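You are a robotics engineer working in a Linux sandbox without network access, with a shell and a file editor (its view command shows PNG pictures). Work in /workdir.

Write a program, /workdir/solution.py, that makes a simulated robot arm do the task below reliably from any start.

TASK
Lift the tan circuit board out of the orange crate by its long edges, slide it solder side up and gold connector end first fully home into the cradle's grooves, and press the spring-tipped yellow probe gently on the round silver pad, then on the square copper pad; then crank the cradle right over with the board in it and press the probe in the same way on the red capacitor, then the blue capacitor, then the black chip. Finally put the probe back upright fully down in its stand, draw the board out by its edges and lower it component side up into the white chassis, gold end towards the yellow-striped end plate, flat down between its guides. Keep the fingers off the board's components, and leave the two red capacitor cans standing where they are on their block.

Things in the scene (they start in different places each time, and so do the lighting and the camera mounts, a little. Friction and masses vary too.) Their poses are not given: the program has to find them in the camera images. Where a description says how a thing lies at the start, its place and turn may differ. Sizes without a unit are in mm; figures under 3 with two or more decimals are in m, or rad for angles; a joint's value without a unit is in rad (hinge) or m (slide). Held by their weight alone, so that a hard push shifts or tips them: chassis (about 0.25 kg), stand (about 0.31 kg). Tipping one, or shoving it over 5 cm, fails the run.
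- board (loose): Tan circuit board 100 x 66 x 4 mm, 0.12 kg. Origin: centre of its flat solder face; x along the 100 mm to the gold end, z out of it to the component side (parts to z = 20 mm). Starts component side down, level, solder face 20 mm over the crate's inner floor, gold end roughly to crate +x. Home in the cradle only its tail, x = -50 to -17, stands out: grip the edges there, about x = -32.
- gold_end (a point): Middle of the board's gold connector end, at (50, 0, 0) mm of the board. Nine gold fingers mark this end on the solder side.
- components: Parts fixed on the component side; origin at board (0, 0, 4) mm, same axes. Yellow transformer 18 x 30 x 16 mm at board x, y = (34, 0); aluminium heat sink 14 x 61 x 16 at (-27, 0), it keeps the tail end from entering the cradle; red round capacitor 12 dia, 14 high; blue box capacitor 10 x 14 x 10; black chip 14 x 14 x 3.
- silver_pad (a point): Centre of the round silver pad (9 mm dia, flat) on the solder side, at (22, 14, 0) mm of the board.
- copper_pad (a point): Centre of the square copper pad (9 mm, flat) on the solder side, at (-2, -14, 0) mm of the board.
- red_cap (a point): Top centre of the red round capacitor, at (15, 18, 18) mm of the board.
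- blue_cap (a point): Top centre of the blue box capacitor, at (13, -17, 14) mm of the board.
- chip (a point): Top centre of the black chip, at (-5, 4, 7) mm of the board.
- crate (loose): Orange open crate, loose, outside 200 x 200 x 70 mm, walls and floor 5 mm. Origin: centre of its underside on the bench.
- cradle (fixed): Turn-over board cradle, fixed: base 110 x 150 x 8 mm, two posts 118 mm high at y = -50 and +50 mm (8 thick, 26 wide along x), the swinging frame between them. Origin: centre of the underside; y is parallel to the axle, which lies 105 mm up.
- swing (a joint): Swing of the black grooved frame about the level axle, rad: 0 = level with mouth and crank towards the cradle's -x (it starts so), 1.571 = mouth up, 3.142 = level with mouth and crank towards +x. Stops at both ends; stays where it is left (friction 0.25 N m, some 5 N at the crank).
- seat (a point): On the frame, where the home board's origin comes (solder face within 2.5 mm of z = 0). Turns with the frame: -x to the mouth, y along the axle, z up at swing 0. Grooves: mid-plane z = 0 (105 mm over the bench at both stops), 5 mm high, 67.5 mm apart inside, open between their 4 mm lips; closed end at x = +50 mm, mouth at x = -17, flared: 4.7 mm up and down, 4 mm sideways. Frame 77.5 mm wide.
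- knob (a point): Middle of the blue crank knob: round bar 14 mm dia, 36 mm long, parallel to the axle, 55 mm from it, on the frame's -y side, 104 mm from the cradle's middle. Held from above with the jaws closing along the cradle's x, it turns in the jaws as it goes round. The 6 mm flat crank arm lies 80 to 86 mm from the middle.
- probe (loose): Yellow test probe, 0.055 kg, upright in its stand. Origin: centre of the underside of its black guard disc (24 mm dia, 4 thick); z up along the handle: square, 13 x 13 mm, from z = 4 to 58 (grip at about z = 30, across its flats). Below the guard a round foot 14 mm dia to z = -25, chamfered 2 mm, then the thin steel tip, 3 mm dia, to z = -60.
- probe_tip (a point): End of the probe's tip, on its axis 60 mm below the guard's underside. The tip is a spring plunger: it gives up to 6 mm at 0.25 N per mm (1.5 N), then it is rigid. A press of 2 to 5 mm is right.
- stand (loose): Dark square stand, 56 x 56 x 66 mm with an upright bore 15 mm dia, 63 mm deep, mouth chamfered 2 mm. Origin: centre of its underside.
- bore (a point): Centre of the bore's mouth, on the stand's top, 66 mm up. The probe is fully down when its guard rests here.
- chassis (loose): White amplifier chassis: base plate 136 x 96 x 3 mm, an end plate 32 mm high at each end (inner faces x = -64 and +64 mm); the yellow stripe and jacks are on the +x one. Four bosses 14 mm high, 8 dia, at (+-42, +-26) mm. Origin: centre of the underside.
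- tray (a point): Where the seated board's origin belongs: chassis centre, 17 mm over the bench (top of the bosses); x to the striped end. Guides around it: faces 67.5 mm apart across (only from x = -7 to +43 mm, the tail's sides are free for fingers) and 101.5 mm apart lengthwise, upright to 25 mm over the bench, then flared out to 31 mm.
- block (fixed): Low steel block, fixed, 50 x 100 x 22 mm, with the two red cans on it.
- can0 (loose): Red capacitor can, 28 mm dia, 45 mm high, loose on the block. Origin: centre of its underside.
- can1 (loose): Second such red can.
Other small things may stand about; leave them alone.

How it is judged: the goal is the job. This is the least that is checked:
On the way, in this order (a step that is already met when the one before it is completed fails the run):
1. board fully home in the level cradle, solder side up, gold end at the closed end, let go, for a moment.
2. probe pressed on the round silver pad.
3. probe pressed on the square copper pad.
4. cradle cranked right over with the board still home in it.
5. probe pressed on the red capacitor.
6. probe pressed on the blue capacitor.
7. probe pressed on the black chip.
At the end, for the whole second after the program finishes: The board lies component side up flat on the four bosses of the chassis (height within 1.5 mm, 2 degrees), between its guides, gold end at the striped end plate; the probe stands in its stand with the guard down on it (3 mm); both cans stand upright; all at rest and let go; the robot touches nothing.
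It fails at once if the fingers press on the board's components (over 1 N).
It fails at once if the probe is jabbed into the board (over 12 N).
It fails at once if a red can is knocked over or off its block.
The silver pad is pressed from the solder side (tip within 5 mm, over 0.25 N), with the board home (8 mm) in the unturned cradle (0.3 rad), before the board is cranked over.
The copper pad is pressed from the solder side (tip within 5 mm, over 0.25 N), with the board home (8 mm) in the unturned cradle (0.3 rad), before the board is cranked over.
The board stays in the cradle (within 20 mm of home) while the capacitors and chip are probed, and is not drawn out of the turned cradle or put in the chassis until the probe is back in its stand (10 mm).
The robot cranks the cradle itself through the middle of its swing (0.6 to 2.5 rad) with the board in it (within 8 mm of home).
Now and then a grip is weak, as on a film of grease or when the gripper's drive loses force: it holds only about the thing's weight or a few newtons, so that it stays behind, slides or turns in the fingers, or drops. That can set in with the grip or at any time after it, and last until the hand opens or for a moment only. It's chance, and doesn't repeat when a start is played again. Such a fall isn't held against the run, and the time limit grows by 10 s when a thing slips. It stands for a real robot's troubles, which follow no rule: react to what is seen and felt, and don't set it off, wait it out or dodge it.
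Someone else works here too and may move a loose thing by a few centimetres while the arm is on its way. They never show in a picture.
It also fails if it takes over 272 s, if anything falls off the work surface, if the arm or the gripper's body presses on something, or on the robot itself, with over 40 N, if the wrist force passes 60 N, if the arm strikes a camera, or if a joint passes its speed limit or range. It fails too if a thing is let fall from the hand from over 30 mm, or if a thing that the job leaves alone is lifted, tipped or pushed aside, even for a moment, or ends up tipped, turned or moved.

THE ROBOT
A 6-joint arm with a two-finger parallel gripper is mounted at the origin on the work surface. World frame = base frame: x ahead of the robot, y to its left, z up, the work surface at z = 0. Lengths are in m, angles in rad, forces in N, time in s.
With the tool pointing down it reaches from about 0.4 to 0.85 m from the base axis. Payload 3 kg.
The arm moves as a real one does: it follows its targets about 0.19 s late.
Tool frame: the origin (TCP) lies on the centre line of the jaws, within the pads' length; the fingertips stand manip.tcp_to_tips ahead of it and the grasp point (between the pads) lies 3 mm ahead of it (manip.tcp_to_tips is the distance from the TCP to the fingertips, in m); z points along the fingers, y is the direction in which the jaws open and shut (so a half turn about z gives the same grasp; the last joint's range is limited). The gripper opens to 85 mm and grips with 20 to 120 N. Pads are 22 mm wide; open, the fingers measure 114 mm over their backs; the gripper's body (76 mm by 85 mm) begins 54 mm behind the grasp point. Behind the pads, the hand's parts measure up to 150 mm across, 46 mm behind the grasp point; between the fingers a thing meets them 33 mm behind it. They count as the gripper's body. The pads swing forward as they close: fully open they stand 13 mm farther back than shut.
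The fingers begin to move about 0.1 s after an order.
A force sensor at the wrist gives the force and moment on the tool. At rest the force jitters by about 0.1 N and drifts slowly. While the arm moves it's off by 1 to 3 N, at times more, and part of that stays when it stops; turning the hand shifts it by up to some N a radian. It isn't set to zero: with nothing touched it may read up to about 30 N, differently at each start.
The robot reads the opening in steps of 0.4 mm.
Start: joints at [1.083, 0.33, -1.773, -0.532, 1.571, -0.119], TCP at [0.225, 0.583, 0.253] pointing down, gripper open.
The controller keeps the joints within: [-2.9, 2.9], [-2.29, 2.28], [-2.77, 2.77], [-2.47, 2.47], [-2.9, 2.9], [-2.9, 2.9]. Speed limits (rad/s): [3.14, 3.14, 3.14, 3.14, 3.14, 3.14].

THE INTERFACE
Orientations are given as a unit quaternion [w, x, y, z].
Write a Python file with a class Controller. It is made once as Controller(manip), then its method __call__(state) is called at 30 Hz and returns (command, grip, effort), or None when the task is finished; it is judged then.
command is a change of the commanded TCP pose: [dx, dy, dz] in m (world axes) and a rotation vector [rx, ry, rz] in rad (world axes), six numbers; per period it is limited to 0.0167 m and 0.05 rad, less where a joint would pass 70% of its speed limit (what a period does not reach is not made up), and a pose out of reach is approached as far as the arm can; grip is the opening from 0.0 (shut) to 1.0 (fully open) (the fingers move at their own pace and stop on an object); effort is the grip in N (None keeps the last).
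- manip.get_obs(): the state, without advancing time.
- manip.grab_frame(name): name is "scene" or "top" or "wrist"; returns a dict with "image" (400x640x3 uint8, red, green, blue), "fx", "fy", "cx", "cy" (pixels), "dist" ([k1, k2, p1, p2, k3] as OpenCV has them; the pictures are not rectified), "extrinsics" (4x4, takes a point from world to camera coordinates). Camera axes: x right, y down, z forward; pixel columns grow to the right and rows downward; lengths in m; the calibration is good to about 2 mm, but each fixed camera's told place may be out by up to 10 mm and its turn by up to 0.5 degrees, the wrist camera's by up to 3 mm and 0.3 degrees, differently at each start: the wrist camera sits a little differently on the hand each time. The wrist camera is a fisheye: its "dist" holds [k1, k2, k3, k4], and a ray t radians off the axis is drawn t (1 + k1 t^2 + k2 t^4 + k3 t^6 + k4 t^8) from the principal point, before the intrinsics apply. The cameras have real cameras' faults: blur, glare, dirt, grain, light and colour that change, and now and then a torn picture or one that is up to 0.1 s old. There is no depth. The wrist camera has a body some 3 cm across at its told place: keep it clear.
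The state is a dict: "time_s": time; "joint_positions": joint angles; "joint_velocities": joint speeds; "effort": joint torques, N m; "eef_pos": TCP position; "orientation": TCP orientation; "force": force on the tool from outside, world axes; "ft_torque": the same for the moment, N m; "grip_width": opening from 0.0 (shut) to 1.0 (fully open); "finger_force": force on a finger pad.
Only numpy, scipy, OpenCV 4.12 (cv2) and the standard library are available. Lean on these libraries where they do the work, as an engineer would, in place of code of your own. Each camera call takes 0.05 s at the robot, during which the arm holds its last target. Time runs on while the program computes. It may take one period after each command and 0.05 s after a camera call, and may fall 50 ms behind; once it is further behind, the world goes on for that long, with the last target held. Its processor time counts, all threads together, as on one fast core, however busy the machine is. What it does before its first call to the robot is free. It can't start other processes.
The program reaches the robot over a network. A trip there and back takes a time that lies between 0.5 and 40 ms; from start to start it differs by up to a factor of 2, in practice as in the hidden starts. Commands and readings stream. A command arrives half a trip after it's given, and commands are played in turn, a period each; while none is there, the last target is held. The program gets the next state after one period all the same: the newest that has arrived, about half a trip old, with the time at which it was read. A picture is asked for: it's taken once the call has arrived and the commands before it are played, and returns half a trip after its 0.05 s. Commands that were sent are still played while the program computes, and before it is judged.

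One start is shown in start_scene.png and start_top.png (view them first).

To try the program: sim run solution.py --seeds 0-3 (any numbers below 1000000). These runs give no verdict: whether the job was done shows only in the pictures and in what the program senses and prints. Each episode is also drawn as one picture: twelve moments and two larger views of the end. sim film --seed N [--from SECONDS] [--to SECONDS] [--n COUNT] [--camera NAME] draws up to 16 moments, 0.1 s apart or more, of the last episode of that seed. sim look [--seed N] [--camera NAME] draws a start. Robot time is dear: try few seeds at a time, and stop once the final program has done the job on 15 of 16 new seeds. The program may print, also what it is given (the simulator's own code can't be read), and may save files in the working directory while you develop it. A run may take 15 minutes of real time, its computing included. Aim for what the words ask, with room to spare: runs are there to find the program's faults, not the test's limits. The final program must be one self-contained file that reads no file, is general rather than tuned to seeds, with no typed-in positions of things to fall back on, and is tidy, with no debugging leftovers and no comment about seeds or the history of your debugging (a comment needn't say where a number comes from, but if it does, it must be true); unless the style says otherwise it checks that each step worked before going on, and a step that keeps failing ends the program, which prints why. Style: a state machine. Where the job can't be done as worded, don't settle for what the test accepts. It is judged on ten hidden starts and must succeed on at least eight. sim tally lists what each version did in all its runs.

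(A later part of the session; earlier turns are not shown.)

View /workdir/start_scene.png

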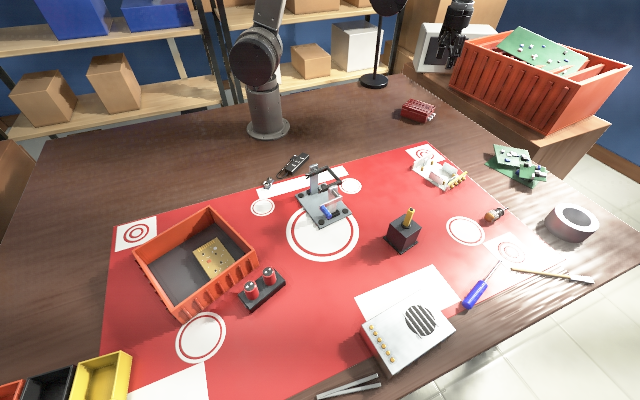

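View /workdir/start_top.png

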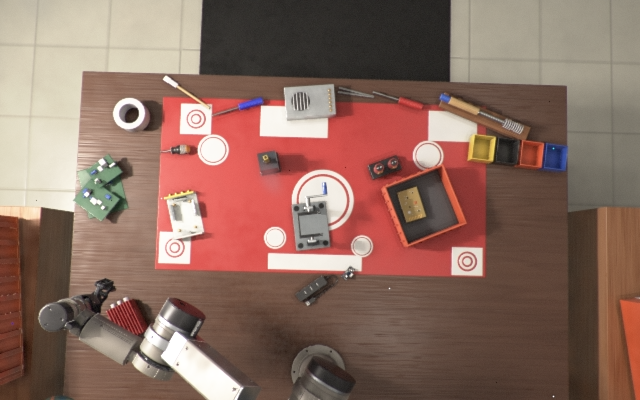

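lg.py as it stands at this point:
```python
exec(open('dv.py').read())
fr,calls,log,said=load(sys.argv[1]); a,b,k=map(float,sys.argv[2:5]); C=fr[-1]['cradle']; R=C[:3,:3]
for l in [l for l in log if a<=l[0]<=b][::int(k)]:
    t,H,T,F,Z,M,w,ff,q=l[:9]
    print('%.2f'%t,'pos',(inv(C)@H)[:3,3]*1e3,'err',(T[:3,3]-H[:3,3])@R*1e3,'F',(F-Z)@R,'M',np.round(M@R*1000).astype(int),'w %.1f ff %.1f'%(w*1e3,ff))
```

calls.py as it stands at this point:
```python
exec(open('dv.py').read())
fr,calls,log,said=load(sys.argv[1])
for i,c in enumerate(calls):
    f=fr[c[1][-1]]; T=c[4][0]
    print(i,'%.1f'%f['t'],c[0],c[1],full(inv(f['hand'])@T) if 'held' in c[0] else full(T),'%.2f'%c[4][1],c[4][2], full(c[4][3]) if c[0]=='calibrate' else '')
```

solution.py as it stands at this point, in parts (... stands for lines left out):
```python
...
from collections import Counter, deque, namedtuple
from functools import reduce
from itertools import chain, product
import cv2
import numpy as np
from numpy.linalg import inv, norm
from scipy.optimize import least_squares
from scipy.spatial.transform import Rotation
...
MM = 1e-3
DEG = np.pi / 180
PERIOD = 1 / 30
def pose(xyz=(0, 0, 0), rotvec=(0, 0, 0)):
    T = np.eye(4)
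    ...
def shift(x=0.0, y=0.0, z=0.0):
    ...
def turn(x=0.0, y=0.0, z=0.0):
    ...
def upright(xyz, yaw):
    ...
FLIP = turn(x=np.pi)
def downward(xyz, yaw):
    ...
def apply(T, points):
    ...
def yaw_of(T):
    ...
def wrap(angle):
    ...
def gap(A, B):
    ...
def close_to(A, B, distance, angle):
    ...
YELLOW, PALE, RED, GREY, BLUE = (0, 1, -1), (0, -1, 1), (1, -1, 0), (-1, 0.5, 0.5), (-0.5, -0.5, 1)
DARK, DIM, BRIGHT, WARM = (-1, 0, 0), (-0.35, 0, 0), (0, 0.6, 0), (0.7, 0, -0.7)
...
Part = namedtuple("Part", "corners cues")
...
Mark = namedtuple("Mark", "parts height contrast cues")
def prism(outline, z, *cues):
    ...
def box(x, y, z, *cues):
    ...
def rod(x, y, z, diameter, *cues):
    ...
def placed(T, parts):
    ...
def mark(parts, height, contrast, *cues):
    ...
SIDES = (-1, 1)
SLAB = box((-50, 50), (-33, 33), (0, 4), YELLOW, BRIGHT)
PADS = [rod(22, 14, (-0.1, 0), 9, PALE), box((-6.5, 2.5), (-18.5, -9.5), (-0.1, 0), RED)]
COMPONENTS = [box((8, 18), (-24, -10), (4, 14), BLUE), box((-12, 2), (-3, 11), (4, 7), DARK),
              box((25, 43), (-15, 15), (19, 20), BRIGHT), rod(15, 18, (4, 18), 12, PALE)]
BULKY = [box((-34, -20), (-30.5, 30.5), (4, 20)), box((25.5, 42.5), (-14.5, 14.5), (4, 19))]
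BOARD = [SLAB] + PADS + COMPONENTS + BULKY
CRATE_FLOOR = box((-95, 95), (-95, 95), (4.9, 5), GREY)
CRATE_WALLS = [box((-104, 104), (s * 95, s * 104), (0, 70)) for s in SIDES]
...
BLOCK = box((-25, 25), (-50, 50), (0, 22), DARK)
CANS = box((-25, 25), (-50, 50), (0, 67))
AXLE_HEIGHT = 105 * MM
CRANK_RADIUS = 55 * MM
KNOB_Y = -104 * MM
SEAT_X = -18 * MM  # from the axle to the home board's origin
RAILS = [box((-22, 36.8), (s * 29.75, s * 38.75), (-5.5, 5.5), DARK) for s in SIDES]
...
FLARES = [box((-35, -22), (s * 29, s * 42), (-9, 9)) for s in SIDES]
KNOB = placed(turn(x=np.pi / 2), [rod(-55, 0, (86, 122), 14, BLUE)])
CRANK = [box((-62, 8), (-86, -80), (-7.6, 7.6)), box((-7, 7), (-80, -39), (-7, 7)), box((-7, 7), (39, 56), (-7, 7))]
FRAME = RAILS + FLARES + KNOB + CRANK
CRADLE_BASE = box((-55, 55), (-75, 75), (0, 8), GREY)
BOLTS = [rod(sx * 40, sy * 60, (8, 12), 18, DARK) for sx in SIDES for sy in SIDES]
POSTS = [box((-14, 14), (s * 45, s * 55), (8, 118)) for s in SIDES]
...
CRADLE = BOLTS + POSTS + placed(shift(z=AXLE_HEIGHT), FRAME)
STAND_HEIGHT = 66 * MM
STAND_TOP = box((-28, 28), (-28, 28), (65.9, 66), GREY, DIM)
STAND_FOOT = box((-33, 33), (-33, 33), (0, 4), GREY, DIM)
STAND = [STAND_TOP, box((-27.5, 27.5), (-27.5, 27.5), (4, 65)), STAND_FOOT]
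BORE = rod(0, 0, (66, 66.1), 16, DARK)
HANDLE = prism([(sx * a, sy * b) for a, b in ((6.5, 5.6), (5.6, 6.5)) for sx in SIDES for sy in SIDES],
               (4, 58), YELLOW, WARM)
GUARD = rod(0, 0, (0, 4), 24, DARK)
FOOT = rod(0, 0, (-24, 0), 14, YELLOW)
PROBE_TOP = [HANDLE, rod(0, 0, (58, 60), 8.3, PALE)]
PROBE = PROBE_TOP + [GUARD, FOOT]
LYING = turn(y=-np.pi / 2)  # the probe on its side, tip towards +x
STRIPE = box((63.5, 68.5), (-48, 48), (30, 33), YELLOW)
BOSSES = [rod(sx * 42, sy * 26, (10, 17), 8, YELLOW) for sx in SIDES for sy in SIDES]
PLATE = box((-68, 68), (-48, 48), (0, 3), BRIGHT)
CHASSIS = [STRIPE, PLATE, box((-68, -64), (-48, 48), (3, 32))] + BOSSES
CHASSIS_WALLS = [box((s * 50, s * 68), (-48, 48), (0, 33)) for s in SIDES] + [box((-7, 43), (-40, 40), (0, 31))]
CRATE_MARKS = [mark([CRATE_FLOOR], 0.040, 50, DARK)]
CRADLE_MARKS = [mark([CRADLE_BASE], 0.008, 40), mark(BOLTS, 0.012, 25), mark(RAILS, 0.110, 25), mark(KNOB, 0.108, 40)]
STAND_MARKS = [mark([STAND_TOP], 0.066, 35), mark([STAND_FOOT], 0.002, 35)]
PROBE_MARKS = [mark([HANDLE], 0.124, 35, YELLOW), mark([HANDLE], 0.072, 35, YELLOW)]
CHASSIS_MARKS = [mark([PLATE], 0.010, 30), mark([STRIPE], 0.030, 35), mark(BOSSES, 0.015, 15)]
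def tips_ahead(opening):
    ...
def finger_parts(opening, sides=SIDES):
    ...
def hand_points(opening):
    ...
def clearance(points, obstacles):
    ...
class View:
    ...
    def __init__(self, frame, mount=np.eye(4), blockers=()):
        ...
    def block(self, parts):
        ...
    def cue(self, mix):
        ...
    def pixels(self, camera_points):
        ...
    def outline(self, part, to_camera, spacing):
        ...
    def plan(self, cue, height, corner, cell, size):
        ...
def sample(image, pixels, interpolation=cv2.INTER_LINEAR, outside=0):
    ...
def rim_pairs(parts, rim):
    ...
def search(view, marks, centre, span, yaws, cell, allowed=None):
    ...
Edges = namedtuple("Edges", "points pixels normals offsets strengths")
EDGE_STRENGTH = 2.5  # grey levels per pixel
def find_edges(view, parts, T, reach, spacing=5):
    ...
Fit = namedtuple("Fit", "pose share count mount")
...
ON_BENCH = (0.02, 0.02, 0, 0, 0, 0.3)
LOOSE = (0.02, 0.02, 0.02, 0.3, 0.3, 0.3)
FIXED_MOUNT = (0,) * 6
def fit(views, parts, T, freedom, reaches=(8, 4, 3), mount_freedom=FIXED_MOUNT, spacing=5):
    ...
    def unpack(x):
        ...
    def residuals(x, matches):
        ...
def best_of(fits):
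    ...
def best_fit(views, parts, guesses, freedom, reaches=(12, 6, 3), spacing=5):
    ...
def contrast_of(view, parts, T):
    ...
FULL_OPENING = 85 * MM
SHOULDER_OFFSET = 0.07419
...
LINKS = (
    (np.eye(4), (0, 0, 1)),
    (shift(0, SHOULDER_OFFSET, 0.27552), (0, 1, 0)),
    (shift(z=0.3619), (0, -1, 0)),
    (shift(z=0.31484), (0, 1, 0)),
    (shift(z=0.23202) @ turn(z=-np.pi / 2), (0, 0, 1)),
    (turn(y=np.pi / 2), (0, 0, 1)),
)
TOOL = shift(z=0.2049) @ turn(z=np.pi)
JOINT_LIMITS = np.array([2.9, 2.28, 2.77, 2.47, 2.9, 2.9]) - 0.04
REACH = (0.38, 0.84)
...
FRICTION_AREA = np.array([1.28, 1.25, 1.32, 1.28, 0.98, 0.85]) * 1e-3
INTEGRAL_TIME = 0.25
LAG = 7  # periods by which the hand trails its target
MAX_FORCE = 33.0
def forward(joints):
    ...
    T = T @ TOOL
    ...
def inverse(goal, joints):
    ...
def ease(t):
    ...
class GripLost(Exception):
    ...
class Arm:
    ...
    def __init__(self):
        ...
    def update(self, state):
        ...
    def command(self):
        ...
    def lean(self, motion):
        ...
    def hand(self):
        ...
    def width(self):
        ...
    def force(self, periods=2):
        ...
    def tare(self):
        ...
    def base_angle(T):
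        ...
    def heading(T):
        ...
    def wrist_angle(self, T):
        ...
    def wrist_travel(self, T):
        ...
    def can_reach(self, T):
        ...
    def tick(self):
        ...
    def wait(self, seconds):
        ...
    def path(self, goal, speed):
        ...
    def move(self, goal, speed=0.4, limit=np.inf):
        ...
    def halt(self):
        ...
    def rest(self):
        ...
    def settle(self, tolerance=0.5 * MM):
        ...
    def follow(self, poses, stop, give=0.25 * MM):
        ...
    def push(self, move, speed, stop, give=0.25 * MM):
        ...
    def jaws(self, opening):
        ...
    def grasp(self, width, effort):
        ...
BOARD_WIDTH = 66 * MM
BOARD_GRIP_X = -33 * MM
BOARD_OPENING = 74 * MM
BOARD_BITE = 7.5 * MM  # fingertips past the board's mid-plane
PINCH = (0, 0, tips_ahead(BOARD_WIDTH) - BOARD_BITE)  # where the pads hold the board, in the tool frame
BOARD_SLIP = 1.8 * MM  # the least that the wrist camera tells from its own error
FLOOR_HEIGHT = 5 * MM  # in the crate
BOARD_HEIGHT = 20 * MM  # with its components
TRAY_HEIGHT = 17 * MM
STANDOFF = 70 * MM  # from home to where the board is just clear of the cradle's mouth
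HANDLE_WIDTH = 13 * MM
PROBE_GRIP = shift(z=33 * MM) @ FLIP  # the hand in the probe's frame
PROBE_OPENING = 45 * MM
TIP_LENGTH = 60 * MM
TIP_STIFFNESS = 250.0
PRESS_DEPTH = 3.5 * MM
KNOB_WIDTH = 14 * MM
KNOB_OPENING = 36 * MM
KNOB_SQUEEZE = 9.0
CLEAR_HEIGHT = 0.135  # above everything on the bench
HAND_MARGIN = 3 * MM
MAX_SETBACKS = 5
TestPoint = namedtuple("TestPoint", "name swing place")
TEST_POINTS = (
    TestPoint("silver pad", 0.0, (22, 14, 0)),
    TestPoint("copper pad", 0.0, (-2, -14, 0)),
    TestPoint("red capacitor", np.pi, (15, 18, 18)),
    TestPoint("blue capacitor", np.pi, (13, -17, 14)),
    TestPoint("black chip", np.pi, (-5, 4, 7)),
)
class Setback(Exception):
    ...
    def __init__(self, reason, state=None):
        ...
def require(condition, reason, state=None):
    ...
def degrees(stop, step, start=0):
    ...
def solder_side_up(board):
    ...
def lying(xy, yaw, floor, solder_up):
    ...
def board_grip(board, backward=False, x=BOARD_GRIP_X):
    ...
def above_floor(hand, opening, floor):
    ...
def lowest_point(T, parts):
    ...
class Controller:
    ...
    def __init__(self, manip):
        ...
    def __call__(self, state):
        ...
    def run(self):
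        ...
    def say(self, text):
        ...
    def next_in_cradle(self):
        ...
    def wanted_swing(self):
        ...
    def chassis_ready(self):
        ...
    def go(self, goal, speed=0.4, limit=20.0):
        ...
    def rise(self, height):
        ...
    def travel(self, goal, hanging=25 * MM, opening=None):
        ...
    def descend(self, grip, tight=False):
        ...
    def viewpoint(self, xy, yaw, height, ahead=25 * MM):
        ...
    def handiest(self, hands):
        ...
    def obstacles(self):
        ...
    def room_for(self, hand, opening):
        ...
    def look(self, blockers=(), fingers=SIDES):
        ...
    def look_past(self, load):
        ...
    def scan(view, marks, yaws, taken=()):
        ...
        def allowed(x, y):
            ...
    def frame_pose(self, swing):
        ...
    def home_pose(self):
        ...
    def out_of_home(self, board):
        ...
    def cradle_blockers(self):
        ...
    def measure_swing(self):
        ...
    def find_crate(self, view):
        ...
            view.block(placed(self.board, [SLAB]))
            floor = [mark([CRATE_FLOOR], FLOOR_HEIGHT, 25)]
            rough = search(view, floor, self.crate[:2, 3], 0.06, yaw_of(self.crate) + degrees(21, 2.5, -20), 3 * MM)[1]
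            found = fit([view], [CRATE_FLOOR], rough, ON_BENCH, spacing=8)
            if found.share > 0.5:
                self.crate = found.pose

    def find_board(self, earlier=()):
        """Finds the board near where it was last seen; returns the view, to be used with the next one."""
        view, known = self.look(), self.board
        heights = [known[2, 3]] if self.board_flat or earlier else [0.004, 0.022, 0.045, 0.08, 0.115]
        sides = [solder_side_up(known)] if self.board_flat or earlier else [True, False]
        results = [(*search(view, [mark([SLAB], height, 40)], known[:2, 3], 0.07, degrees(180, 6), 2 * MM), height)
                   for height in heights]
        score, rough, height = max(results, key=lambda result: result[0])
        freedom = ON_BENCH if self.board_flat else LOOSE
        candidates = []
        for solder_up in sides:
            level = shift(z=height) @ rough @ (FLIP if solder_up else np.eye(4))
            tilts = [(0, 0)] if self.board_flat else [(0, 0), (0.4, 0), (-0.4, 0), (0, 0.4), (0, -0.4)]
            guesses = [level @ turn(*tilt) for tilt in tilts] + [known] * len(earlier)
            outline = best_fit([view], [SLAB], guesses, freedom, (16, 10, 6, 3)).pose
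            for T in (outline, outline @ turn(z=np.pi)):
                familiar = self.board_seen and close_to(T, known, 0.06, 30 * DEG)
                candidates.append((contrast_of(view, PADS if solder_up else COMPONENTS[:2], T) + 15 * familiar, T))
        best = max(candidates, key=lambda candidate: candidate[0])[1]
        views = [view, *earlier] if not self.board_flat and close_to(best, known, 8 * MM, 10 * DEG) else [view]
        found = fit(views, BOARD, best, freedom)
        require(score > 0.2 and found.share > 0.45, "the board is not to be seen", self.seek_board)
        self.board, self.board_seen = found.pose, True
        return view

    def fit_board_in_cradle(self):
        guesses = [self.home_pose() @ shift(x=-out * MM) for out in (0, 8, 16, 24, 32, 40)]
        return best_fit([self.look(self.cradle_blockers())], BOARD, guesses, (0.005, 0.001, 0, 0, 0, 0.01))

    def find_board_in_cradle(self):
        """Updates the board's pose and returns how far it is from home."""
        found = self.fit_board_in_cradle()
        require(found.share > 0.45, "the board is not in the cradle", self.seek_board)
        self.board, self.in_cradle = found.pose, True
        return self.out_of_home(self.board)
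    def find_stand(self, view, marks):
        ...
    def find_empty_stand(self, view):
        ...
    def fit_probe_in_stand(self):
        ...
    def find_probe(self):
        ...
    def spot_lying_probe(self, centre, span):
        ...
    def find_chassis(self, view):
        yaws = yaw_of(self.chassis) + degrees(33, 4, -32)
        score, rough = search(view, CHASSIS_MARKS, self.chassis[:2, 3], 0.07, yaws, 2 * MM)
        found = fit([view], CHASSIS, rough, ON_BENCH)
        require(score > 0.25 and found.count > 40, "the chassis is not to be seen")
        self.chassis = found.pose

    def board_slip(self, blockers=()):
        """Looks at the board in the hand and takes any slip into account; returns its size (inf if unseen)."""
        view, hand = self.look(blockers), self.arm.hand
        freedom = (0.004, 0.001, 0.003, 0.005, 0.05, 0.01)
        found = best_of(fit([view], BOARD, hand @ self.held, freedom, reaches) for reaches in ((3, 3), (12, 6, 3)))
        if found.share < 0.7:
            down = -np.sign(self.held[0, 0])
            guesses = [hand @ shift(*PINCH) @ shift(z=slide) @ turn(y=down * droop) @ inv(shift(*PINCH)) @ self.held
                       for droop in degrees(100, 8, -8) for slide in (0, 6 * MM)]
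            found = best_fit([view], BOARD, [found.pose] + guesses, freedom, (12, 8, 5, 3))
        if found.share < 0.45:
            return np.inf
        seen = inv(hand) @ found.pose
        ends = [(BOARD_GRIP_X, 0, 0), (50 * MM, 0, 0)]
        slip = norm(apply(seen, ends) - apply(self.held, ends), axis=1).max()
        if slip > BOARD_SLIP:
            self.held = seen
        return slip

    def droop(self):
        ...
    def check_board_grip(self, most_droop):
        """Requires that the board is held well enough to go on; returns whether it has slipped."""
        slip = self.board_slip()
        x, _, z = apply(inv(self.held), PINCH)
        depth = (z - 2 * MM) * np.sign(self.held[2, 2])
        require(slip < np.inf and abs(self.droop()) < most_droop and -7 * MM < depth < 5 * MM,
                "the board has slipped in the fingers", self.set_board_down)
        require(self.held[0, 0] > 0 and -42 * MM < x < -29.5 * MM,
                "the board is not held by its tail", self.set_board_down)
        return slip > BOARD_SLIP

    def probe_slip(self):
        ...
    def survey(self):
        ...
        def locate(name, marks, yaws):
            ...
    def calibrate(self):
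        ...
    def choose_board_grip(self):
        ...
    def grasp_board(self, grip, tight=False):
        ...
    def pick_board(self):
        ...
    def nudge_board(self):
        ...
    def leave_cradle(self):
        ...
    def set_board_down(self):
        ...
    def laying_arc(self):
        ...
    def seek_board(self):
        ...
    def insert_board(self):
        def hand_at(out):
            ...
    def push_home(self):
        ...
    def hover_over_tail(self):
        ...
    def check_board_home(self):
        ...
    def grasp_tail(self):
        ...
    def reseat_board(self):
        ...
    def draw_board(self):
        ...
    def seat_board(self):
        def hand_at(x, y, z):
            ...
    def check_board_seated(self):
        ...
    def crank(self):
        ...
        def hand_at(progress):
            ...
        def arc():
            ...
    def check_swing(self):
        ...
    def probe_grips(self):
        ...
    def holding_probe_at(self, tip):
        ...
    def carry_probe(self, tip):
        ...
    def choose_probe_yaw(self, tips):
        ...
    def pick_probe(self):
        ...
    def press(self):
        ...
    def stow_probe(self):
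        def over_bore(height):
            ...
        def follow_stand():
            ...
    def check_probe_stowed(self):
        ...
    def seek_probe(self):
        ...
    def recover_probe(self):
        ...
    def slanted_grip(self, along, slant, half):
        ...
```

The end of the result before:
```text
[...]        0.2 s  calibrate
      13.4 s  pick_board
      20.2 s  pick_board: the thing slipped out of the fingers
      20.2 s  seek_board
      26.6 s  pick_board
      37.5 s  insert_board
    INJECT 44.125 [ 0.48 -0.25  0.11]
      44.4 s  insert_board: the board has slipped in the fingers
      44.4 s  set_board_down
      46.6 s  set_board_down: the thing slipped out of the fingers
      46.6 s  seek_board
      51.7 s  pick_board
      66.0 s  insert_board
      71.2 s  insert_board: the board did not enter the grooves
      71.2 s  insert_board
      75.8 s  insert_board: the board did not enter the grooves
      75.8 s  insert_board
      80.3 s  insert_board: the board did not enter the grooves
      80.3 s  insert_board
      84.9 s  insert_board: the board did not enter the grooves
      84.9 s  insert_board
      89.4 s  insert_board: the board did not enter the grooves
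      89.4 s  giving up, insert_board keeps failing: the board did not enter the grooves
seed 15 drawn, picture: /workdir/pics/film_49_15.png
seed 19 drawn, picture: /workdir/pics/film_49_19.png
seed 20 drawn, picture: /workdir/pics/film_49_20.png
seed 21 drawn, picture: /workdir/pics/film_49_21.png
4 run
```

```bash
cd /workdir && python lg.py 3729244201 49.8 52 5; python calls.py 3729244201 | grep recover | sort -k9 | head -30|cut -c1-130; python lg.py 3729847055 43.8 47 4; python lg.py 3729847055 69 71.3 4; python - <<'E'
exec(open('dv.py').read())
fr,calls,log,said=load('3729244201'); print(full(fr[-1]['cradle']))
ims=[label(cv2.resize(f['f']['image'][...,::-1],None,fx=1,fy=1),'%.1f'%f['t']) for f in fr if f['t']>42][:3]
fr,calls,log,said=load('3729847055'); print(full(fr[-1]['cradle']))
ims+=[label(cv2.resize(f['f']['image'][...,::-1],None,fx=1,fy=1),'%.1f'%f['t']) for f in fr if f['t']>43][:9]
tile(ims,3)
E
```

View /workdir/m.png

```text
49.80 pos [-107.37   23.45  188.67] err [ 5.89 -4.93 -3.67] F [-0.85 -1.84 -1.26] M [-342 -284  -90] w 25.9 ff 0.0
49.97 pos [-103.6    19.37  188.72] err [ 5.72 -4.58 -3.72] F [-1.59  0.55 -0.15] M [-375 -252 -137] w 25.9 ff 0.0
50.13 pos [-99.96  15.55 188.74] err [ 5.45 -4.17 -3.74] F [-0.63 -0.28  0.72] M [-364 -246 -138] w 25.9 ff 0.0
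50.30 pos [-96.53  12.03 188.77] err [ 5.07 -3.67 -3.77] F [-0.73  0.1  -1.55] M [-370 -232 -133] w 25.9 ff 0.0
50.47 pos [-93.38   8.88 188.78] err [ 4.58 -3.11 -3.78] F [-0.11 -0.63 -0.02] M [-345 -210 -155] w 25.9 ff 0.0
50.63 pos [-90.61   6.16 188.79] err [ 3.97 -2.47 -3.79] F [-1.5  -0.32  0.44] M [-333 -216 -143] w 25.9 ff 0.0
50.80 pos [-88.3    3.93 188.8 ] err [ 3.26 -1.75 -3.8 ] F [-0.22  0.1  -0.78] M [-317 -220 -134] w 25.9 ff 0.0
50.97 pos [-86.52   2.25 188.8 ] err [ 2.44 -0.96 -3.8 ] F [-0.78  0.34  0.41] M [-298 -222 -140] w 25.9 ff 0.0
51.13 pos [-85.36   1.16 188.79] err [ 1.53 -0.1  -4.24] F [-1.34  0.63 -0.32] M [-298 -232 -135] w 25.9 ff 0.0
51.30 pos [-84.55   1.41 185.93] err [  0.71  -0.35 -15.1 ] F [-0.68 -0.42  0.35] M [-287 -225 -132] w 25.9 ff 0.0
51.47 pos [-84.08   0.35 175.57] err [  0.25   0.71 -31.84] F [0.53 0.63 1.18] M [-288 -204 -117] w 25.9 ff 0.0
49 46.1 recover_probe [17, 18] (457.4 -24.1 56.7 r [   9.92  -68.02 -109.45]) 0.27 64 
55 46.1 recover_probe [17, 18] (447.7 -17.1 113.3 r [  11.47  -71.83 -113.8 ]) 0.22 65 
57 46.1 recover_probe [17, 18] (447.7 -17.0 113.1 r [  15.74  -71.21 -118.4 ]) 0.22 66 
48 46.1 recover_probe [17, 18] (457.2 -24.3 55.6 r [  16.92  -67.75 -116.42]) 0.28 66 
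56 46.1 recover_probe [17, 18] (447.7 -17.0 113.2 r [  17.98  -71.21 -120.73]) 0.22 67 
45 46.1 recover_probe [17, 18] (459.0 -28.7 33.5 r [  28.75  -79.07 -128.88]) 0.40 90 
46 46.1 recover_probe [17, 18] (458.7 -28.0 36.6 r [  35.51  -78.09 -135.83]) 0.38 86 
52 46.1 recover_probe [17, 18] (453.9 -21.5 86.6 r [  67.14  -80.07 -163.23]) 0.12 34 
54 46.1 recover_probe [17, 18] (447.6 -18.9 106.9 r [  70.66  -79.06 -175.01]) 0.13 38 
58 46.1 recover_probe [17, 18] (449.6 -17.8 128.6 r [  73.21  -81.03 -173.22]) 0.17 55 
50 46.1 recover_probe [17, 18] (457.6 -23.0 58.4 r [ -7.09 -72.27 -88.46]) 0.21 50 
53 46.1 recover_probe [17, 18] (449.0 -20.5 95.6 r [ 83.01 -79.68 173.18]) 0.14 39 
47 46.1 recover_probe [17, 18] (456.5 -25.3 50.1 r [-11.55 -70.28 -84.17]) 0.36 83 
51 46.1 recover_probe [17, 18] (455.4 -20.9 80.7 r [-43.62 -84.37 -53.95]) 0.16 43 
41 46.1 recover_probe [17, 18] (461.3 -32.2 13.5 r [155.28 -85.88 102.98]) 0.73 158 
40 46.1 recover_probe [17, 18] (461.3 -32.2 13.5 r [155.35 -85.86 102.88]) 0.73 158 
42 46.1 recover_probe [17, 18] (461.3 -32.2 13.6 r [156.69 -85.78 101.54]) 0.73 158 
43 46.1 recover_probe [17, 18] (461.3 -32.2 13.7 r [157.46 -85.82 100.78]) 0.73 156 
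44 46.1 recover_probe [17, 18] (461.3 -32.2 13.7 r [157.7  -86.06 100.58]) 0.74 159 
43.83 pos [-121.78   -0.45  123.16] err [  0.78   0.45 -10.92] F [ 0.53  0.8  -2.55] M [-150  269 -495] w 63.9 ff 49.7
43.96 pos [-121.54   -0.28  116.04] err [ 0.54  0.28 -3.8 ] F [ 0.54 -0.46 -0.63] M [-164  269 -504] w 63.9 ff 49.7
44.09 pos [-121.4    -0.15  113.69] err [ 0.4   0.15 -1.45] F [ 0.38 -0.9  -1.14] M [-170  266 -489] w 63.9 ff 49.7
44.23 pos [-121.29   -0.08  112.86] err [ 0.29  0.08 -0.63] F [ 0.44 -0.15 -1.22] M [-162  269 -514] w 63.9 ff 49.7
44.36 pos [-121.27   -0.06  112.61] err [0.27 0.06 0.37] F [-0.1  -0.17  0.35] M [-177  238 -498] w 66.8 ff 0.0
46.13 pos [-121.19   -0.    112.3 ] err [ 0.19  0.   16.06] F [-0.11 -0.3   0.42] M [-173  233 -500] w 66.8 ff 0.0
46.27 pos [-120.25    0.72  118.94] err [-0.75 -0.72 37.68] F [ 0.37  1.02 -1.06] M [-166  228 -503] w 66.8 ff 0.0
46.40 pos [-120.38    0.63  138.79] err [-0.62 -0.63 49.59] F [ 0.67  0.34 -0.23] M [-173  229 -480] w 66.8 ff 0.0
46.53 pos [-120.35    0.64  165.94] err [-0.65 -0.64 48.35] F [ 0.14 -0.46 -0.66] M [-177  238 -490] w 66.8 ff 0.0
46.67 pos [-120.34    0.64  193.25] err [ -0.01  -0.   -13.1 ] F [ 1.18 -1.05  2.47] M [-171  215 -492] w 62.5 ff 0.0
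46.80 pos [-120.64    0.19  194.65] err [  0.28   0.44 -14.5 ] F [-0.27 -0.4   2.22] M [-188  251 -479] w 73.4 ff 0.0
46.93 pos [-119.6     0.27  183.31] err [-0.76  0.36 -3.15] F [0.45 0.07 0.22] M [-161  236 -493] w 74.2 ff 0.0
69.00 pos [-122.04   -0.04  181.53] err [ -0.15   0.62 -39.65] F [ 0.06 -1.13 -2.  ] M [-151  308 -505] w 63.2 ff 45.2
69.13 pos [-122.33   -0.15  157.8 ] err [ -0.14   0.85 -34.09] F [-0.66 -1.69 -1.53] M [-144  338 -517] w 63.2 ff 45.2
69.27 pos [-121.32    0.73  135.58] err [ -1.26   0.01 -19.02] F [-1.39 -0.82 -1.05] M [-137  336 -505] w 63.2 ff 45.2
69.40 pos [-120.57    1.52  121.25] err [-2.   -0.78 -4.69] F [-0.48 -0.24 -0.89] M [-142  360 -490] w 63.2 ff 45.2
69.53 pos [-121.82    1.07  117.56] err [-0.76 -0.32 -1.01] F [-0.14 -0.11 -1.25] M [-150  358 -510] w 63.2 ff 45.2
69.67 pos [-122.39    0.9   116.82] err [-0.19 -0.16 -0.26] F [-0.22 -0.08 -1.03] M [-150  343 -503] w 63.2 ff 45.2
69.86 pos [-122.67    0.85  116.67] err [ 1.72 -0.11 -0.11] F [ 0.26  0.04 -0.01] M [-143  356 -492] w 63.2 ff 45.2
69.99 pos [-122.83    0.71  116.84] err [ 5.12  0.04 -0.28] F [ 0.13 -0.11 -0.03] M [-135  348 -502] w 63.2 ff 45.2
70.12 pos [-119.94    1.26  116.21] err [ 5.47 -0.52  0.35] F [ 0.88 -0.19 -0.68] M [-138  349 -492] w 63.2 ff 45.2
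70.26 pos [-116.25    1.12  116.42] err [ 5.02 -0.37  0.14] F [-0.33  0.09 -0.49] M [-134  368 -505] w 63.2 ff 45.2
70.39 pos [-112.9     0.81  116.64] err [ 4.92 -0.07 -0.08] F [-2.33  0.13 -1.27] M [ -39  874 -510] w 63.2 ff 45.3
70.59 pos [-110.19    0.81  117.76] err [-2.99 -0.05 -0.6 ] F [-17.57   0.28  -1.57] M [ 745 3841 -467] w 63.2 ff 47.3
70.72 pos [-110.14    0.66  118.05] err [-6.8   0.11 -0.89] F [-3.52  2.07 -2.45] M [1073 1370 -185] w 63.2 ff 46.9
70.86 pos [-113.57    0.33  117.88] err [-7.13  0.44 -0.73] F [ 0.29 -0.27 -1.23] M [-100  513 -509] w 63.2 ff 45.0
70.99 pos [-118.17    0.45  117.5 ] err [-4.42  0.31 -0.36] F [-0.6   0.05  0.23] M [-127  347 -511] w 63.2 ff 45.3
71.12 pos [-121.59    0.75  117.24] err [-1.    0.01 -0.1 ] F [-0.24  0.3  -0.63] M [-146  375 -511] w 63.2 ff 45.4
71.26 pos [-122.66    0.94  117.11] err [ 0.07 -0.17  3.06] F [0.27 0.21 0.23] M [-140  373 -513] w 63.2 ff 45.4
(466.0 81.5 0.0 r [ 0.    0.   91.81])
(448.8 -136.6 0.0 r [  0.     0.   107.03])
```

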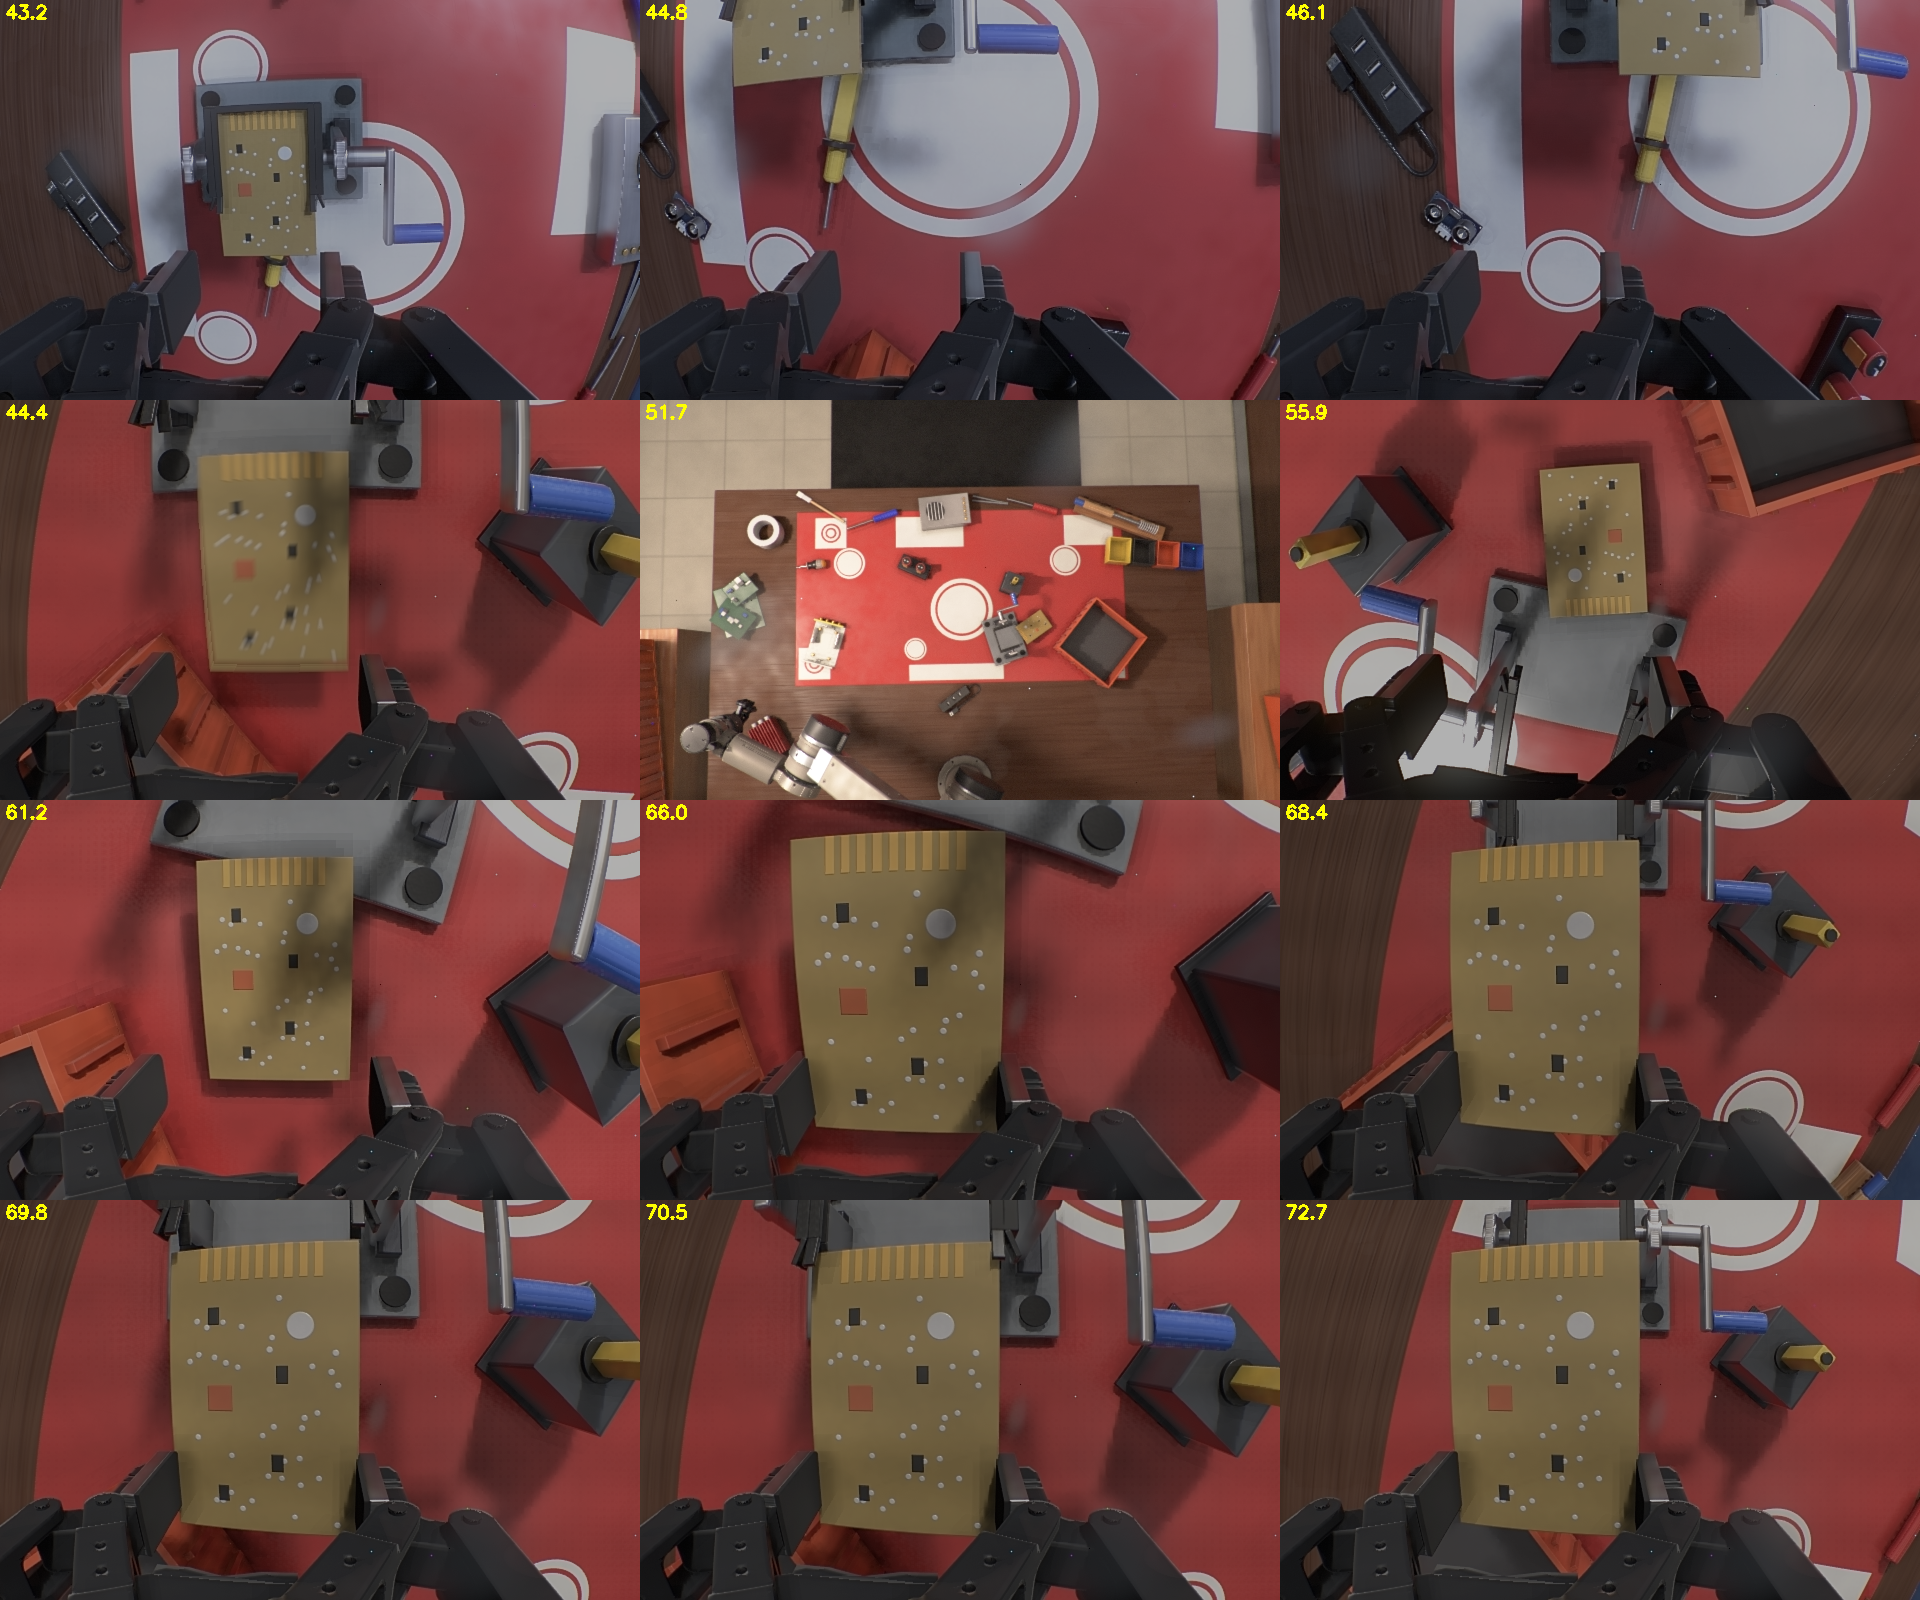

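```bash
cd /workdir && python - <<'E'
exec(open('dv.py').read())
fr,calls,log,said=load('3729847055'); C=fr[-1]['cradle']
for c in calls:
    f=fr[c[1][0]]
    if f['t']>55 and f['t']<76 and (c[0]=='board_slip' or (c[0]=='find_board' and len(c[2])>1)):
        print('%.1f'%f['t'],c[0],'prior',full(inv(C)@c[3]),'->',full(inv(C)@c[4][0]),'%.2f'%c[4][1],'hand',full(inv(C)@f['hand']))
for f in fr:
    if f['held'] is not None and 40<f['t']<72: print(f['t'],full(f['held']))
c=[c for c in calls if c[0]=='board_slip' and 69.5<fr[c[1][0]]['t']<70][-1]
v=view_of(fr,c); f=fr[c[1][0]]['f']
r=fit([v],BOARD,c[4][0],LOOSE); print(full(inv(C)@r.pose),r.share)
c2=[c for c in calls if c[0]=='board_slip' and 70.2<fr[c[1][0]]['t']<71][-1]; v2=view_of(fr,c2); v2.blocked[:]=0
tile([draw(v,f,BOARD,c[4][0],2.2),cv2.resize(fr[c2[1][0]]['f']['image'][:200,130:410,::-1],(800,660),interpolation=cv2.INTER_CUBIC)])
E
python lg.py 3729847055 62 66.2 6
```

View /workdir/m.png

```text
55.9 find_board prior (-98.8 -6.4 23.7 r [-179.55   -5.57   16.66]) -> (-98.9 -6.4 24.3 r [-179.96   -5.46   16.67]) 1.00 hand (-65.0 -14.4 180.1 r [ 179.99    0.02 -167.01])
61.2 find_board prior (-97.6 -6.7 23.1 r [-179.35   -5.83   16.65]) -> (-97.8 -6.6 21.6 r [-179.32   -5.35   16.68]) 0.98 hand (-131.0 -16.0 76.5 r [179.95  -5.62  16.66])
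66.0 board_slip prior (-120.0 -6.1 36.5 r [-179.34   -5.49   16.64]) -> (-119.2 -6.4 37.8 r [-179.47   -5.56   16.49]) 0.99 hand (-151.9 -15.7 40.0 r [-179.34   -5.49   16.64])
66.0 board_slip prior (-120.0 -6.1 36.5 r [-179.34   -5.49   16.64]) -> (-119.2 -6.4 37.7 r [-179.47   -5.56   16.49]) 0.99 hand (-151.9 -15.7 40.0 r [-179.34   -5.49   16.64])
68.4 board_slip prior (-88.3 0.1 222.1 r [180.    -0.18   0.01]) -> (-88.9 0.2 215.1 r [179.69   6.67   0.14]) 0.49 hand (-121.2 0.1 228.7 r [180.    -0.18   0.01])
68.4 board_slip prior (-88.3 0.1 222.1 r [180.    -0.18   0.01]) -> (-88.5 -0.7 213.9 r [178.99   8.95   0.14]) 0.72 hand (-121.2 0.1 228.7 r [180.    -0.18   0.01])
69.8 board_slip prior (-88.0 0.1 107.2 r [179.99  -0.15  -0.01]) -> (-88.1 0.3 107.3 r [178.78  -0.22   0.02]) 0.76 hand (-122.6 0.9 116.7 r [-178.97   -9.28   -0.3 ])
69.8 board_slip prior (-88.0 0.1 107.2 r [179.99  -0.15  -0.01]) -> (-88.1 0.3 107.2 r [178.75  -0.15   0.01]) 0.76 hand (-122.6 0.9 116.7 r [-178.97   -9.28   -0.3 ])
70.5 board_slip prior (-76.7 -0.0 107.6 r [179.96  -0.06  -0.03]) -> (-77.2 0.4 107.0 r [179.04  -0.5    0.26]) 0.77 hand (-111.3 0.8 117.2 r [-178.99   -9.19   -0.32])
70.5 board_slip prior (-76.7 -0.0 107.6 r [179.96  -0.06  -0.03]) -> (-77.1 0.4 106.9 r [179.    -0.36   0.21]) 0.78 hand (-111.3 0.8 117.2 r [-178.99   -9.19   -0.32])
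72.7 board_slip prior (-87.9 -0.1 222.1 r [179.98  -0.17   0.03]) -> (-88.0 -0.0 222.3 r [178.73  -0.08   0.09]) 0.77 hand (-122.5 0.6 231.6 r [-178.97   -9.3    -0.26])
72.7 board_slip prior (-87.9 -0.1 222.1 r [179.98  -0.17   0.03]) -> (-88.0 -0.0 222.3 r [178.75  -0.1    0.1 ]) 0.78 hand (-122.5 0.6 231.6 r [-178.97   -9.3    -0.26])
74.3 board_slip prior (-88.0 -0.2 107.4 r [179.96  -0.15   0.03]) -> (-88.4 0.1 107.3 r [178.79  -1.5    0.29]) 0.79 hand (-122.6 0.5 116.9 r [-178.99   -9.27   -0.26])
74.3 board_slip prior (-88.0 -0.2 107.4 r [179.96  -0.15   0.03]) -> (-88.4 0.1 107.2 r [178.74  -1.23   0.23]) 0.80 hand (-122.6 0.5 116.9 r [-178.99   -9.27   -0.26])
75.0 board_slip prior (-76.6 0.1 107.9 r [179.93  -0.03  -0.08]) -> (-77.1 0.5 107.2 r [179.02  -0.45   0.23]) 0.78 hand (-111.2 0.9 117.5 r [-179.03   -9.15   -0.36])
75.0 board_slip prior (-76.6 0.1 107.9 r [179.93  -0.03  -0.08]) -> (-77.1 0.5 107.2 r [178.97  -0.29   0.19]) 0.78 hand (-111.2 0.9 117.5 r [-179.03   -9.15   -0.36])
42.775 (33.0 -0.0 5.2 r [0. 0. 0.])
44.3583 (33.0 -0.0 5.2 r [0. 0. 0.])
51.6667 (33.0 -0.0 5.2 r [0. 0. 0.])
55.9 (33.0 -0.0 5.2 r [0. 0. 0.])
61.1667 (33.0 -0.0 5.2 r [0. 0. 0.])
66.0333 (32.9 0.0 6.7 r [-0.  0. -0.])
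68.3667 (32.9 0.0 6.7 r [-0.  0. -0.])
69.7667 (32.6 0.8 14.9 r [-1.01 -9.13 -0.13])
70.4917 (32.6 0.8 14.9 r [-1.01 -9.13 -0.13])
(-88.5 1.0 107.3 r [174.04  -0.98  -0.13]) 0.9848484848484849
62.00 pos [-130.5   -15.8    57.72] err [  0.69  -0.36 -10.23] F [0.1  0.36 0.55] M [-159  240 -400] w 74.2 ff 0.0
62.20 pos [-129.95  -16.16   48.67] err [ 0.22 -0.03 -3.58] F [-0.3  -0.15 -0.39] M [-153  246 -411] w 74.2 ff 0.0
62.40 pos [-129.81  -16.17   45.4 ] err [ 0.07 -0.02 -1.54] F [0.04 0.11 0.26] M [-159  260 -414] w 74.2 ff 0.0
62.60 pos [-129.81  -16.14   43.9 ] err [ 0.08 -0.04 -2.41] F [-0.25 -0.17 -0.18] M [-156  252 -392] w 74.2 ff 0.0
62.80 pos [-129.74  -16.09   41.54] err [ 0.   -0.1  -3.18] F [-0.26 -0.01  0.06] M [-166  243 -392] w 74.2 ff 0.0
63.00 pos [-130.12  -16.37   38.8 ] err [ 0.39  0.19 -3.91] F [-0.5   0.58  0.04] M [-158  250 -387] w 74.2 ff 0.0
63.20 pos [-129.93  -16.23   35.22] err [ 0.2   0.05 -3.78] F [-0.04 -0.18 -0.63] M [-157  243 -386] w 74.2 ff 0.0
63.40 pos [-129.7   -16.05   31.62] err [-0.03 -0.13 -3.21] F [-0.17  0.48 -0.25] M [-156  244 -416] w 74.2 ff 0.0
63.60 pos [-129.64  -16.     28.53] err [-0.09 -0.19 -2.32] F [ 0.18  0.   -0.08] M [-149  248 -419] w 74.2 ff 0.0
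63.80 pos [-129.9   -16.2    26.51] err [ 0.17  0.02 -1.31] F [-0.22  0.01  0.05] M [-170  256 -407] w 74.2 ff 0.0
64.00 pos [-129.82  -16.13   25.37] err [ 0.08 -0.06 -0.19] F [-0.08  0.32 -0.02] M [-161  246 -398] w 74.2 ff 0.0
64.20 pos [-129.81  -16.13   25.19] err [ 0.07 -0.06 -0.01] F [ 0.08 -0.01  0.16] M [-150  252 -403] w 74.2 ff 0.0
64.40 pos [-130.24  -16.48   25.62] err [ 0.51  0.29 -0.44] F [1.17 0.54 7.28] M [  -3  -74 -384] w 63.9 ff 47.7
64.60 pos [-130.25  -16.48   25.63] err [0.52 0.3  5.8 ] F [1.28 0.49 7.24] M [  -1  -82 -390] w 63.9 ff 47.7
64.80 pos [-130.05  -16.32   30.96] err [0.32 0.13 9.22] F [-0.44 -0.63 -1.87] M [-175  317 -430] w 63.9 ff 49.7
65.00 pos [-129.6   -15.97   38.86] err [-0.13 -0.22  1.32] F [-0.26  0.44 -1.15] M [-180  317 -395] w 63.9 ff 49.7
65.20 pos [-129.59  -15.96   40.05] err [-0.15 -0.22  0.13] F [-0.13 -0.13 -1.31] M [-166  313 -407] w 63.9 ff 49.7
65.40 pos [-129.59  -15.96   40.1 ] err [-6.49 -0.23  0.08] F [-0.25 -0.12 -1.31] M [-178  301 -404] w 63.9 ff 49.7
65.60 pos [-136.32  -16.28   40.86] err [-9.26  0.09 -0.69] F [ 0.31 -0.33 -1.1 ] M [-178  318 -405] w 63.9 ff 49.7
65.80 pos [-145.86  -15.89   40.24] err [-6.07 -0.29 -0.06] F [ 0.25  0.02 -1.68] M [-172  307 -408] w 63.9 ff 49.7
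66.00 pos [-151.63  -15.76   40.03] err [-0.29 -0.43  0.15] F [-0.26  0.01 -1.21] M [-172  324 -392] w 63.9 ff 49.7
```

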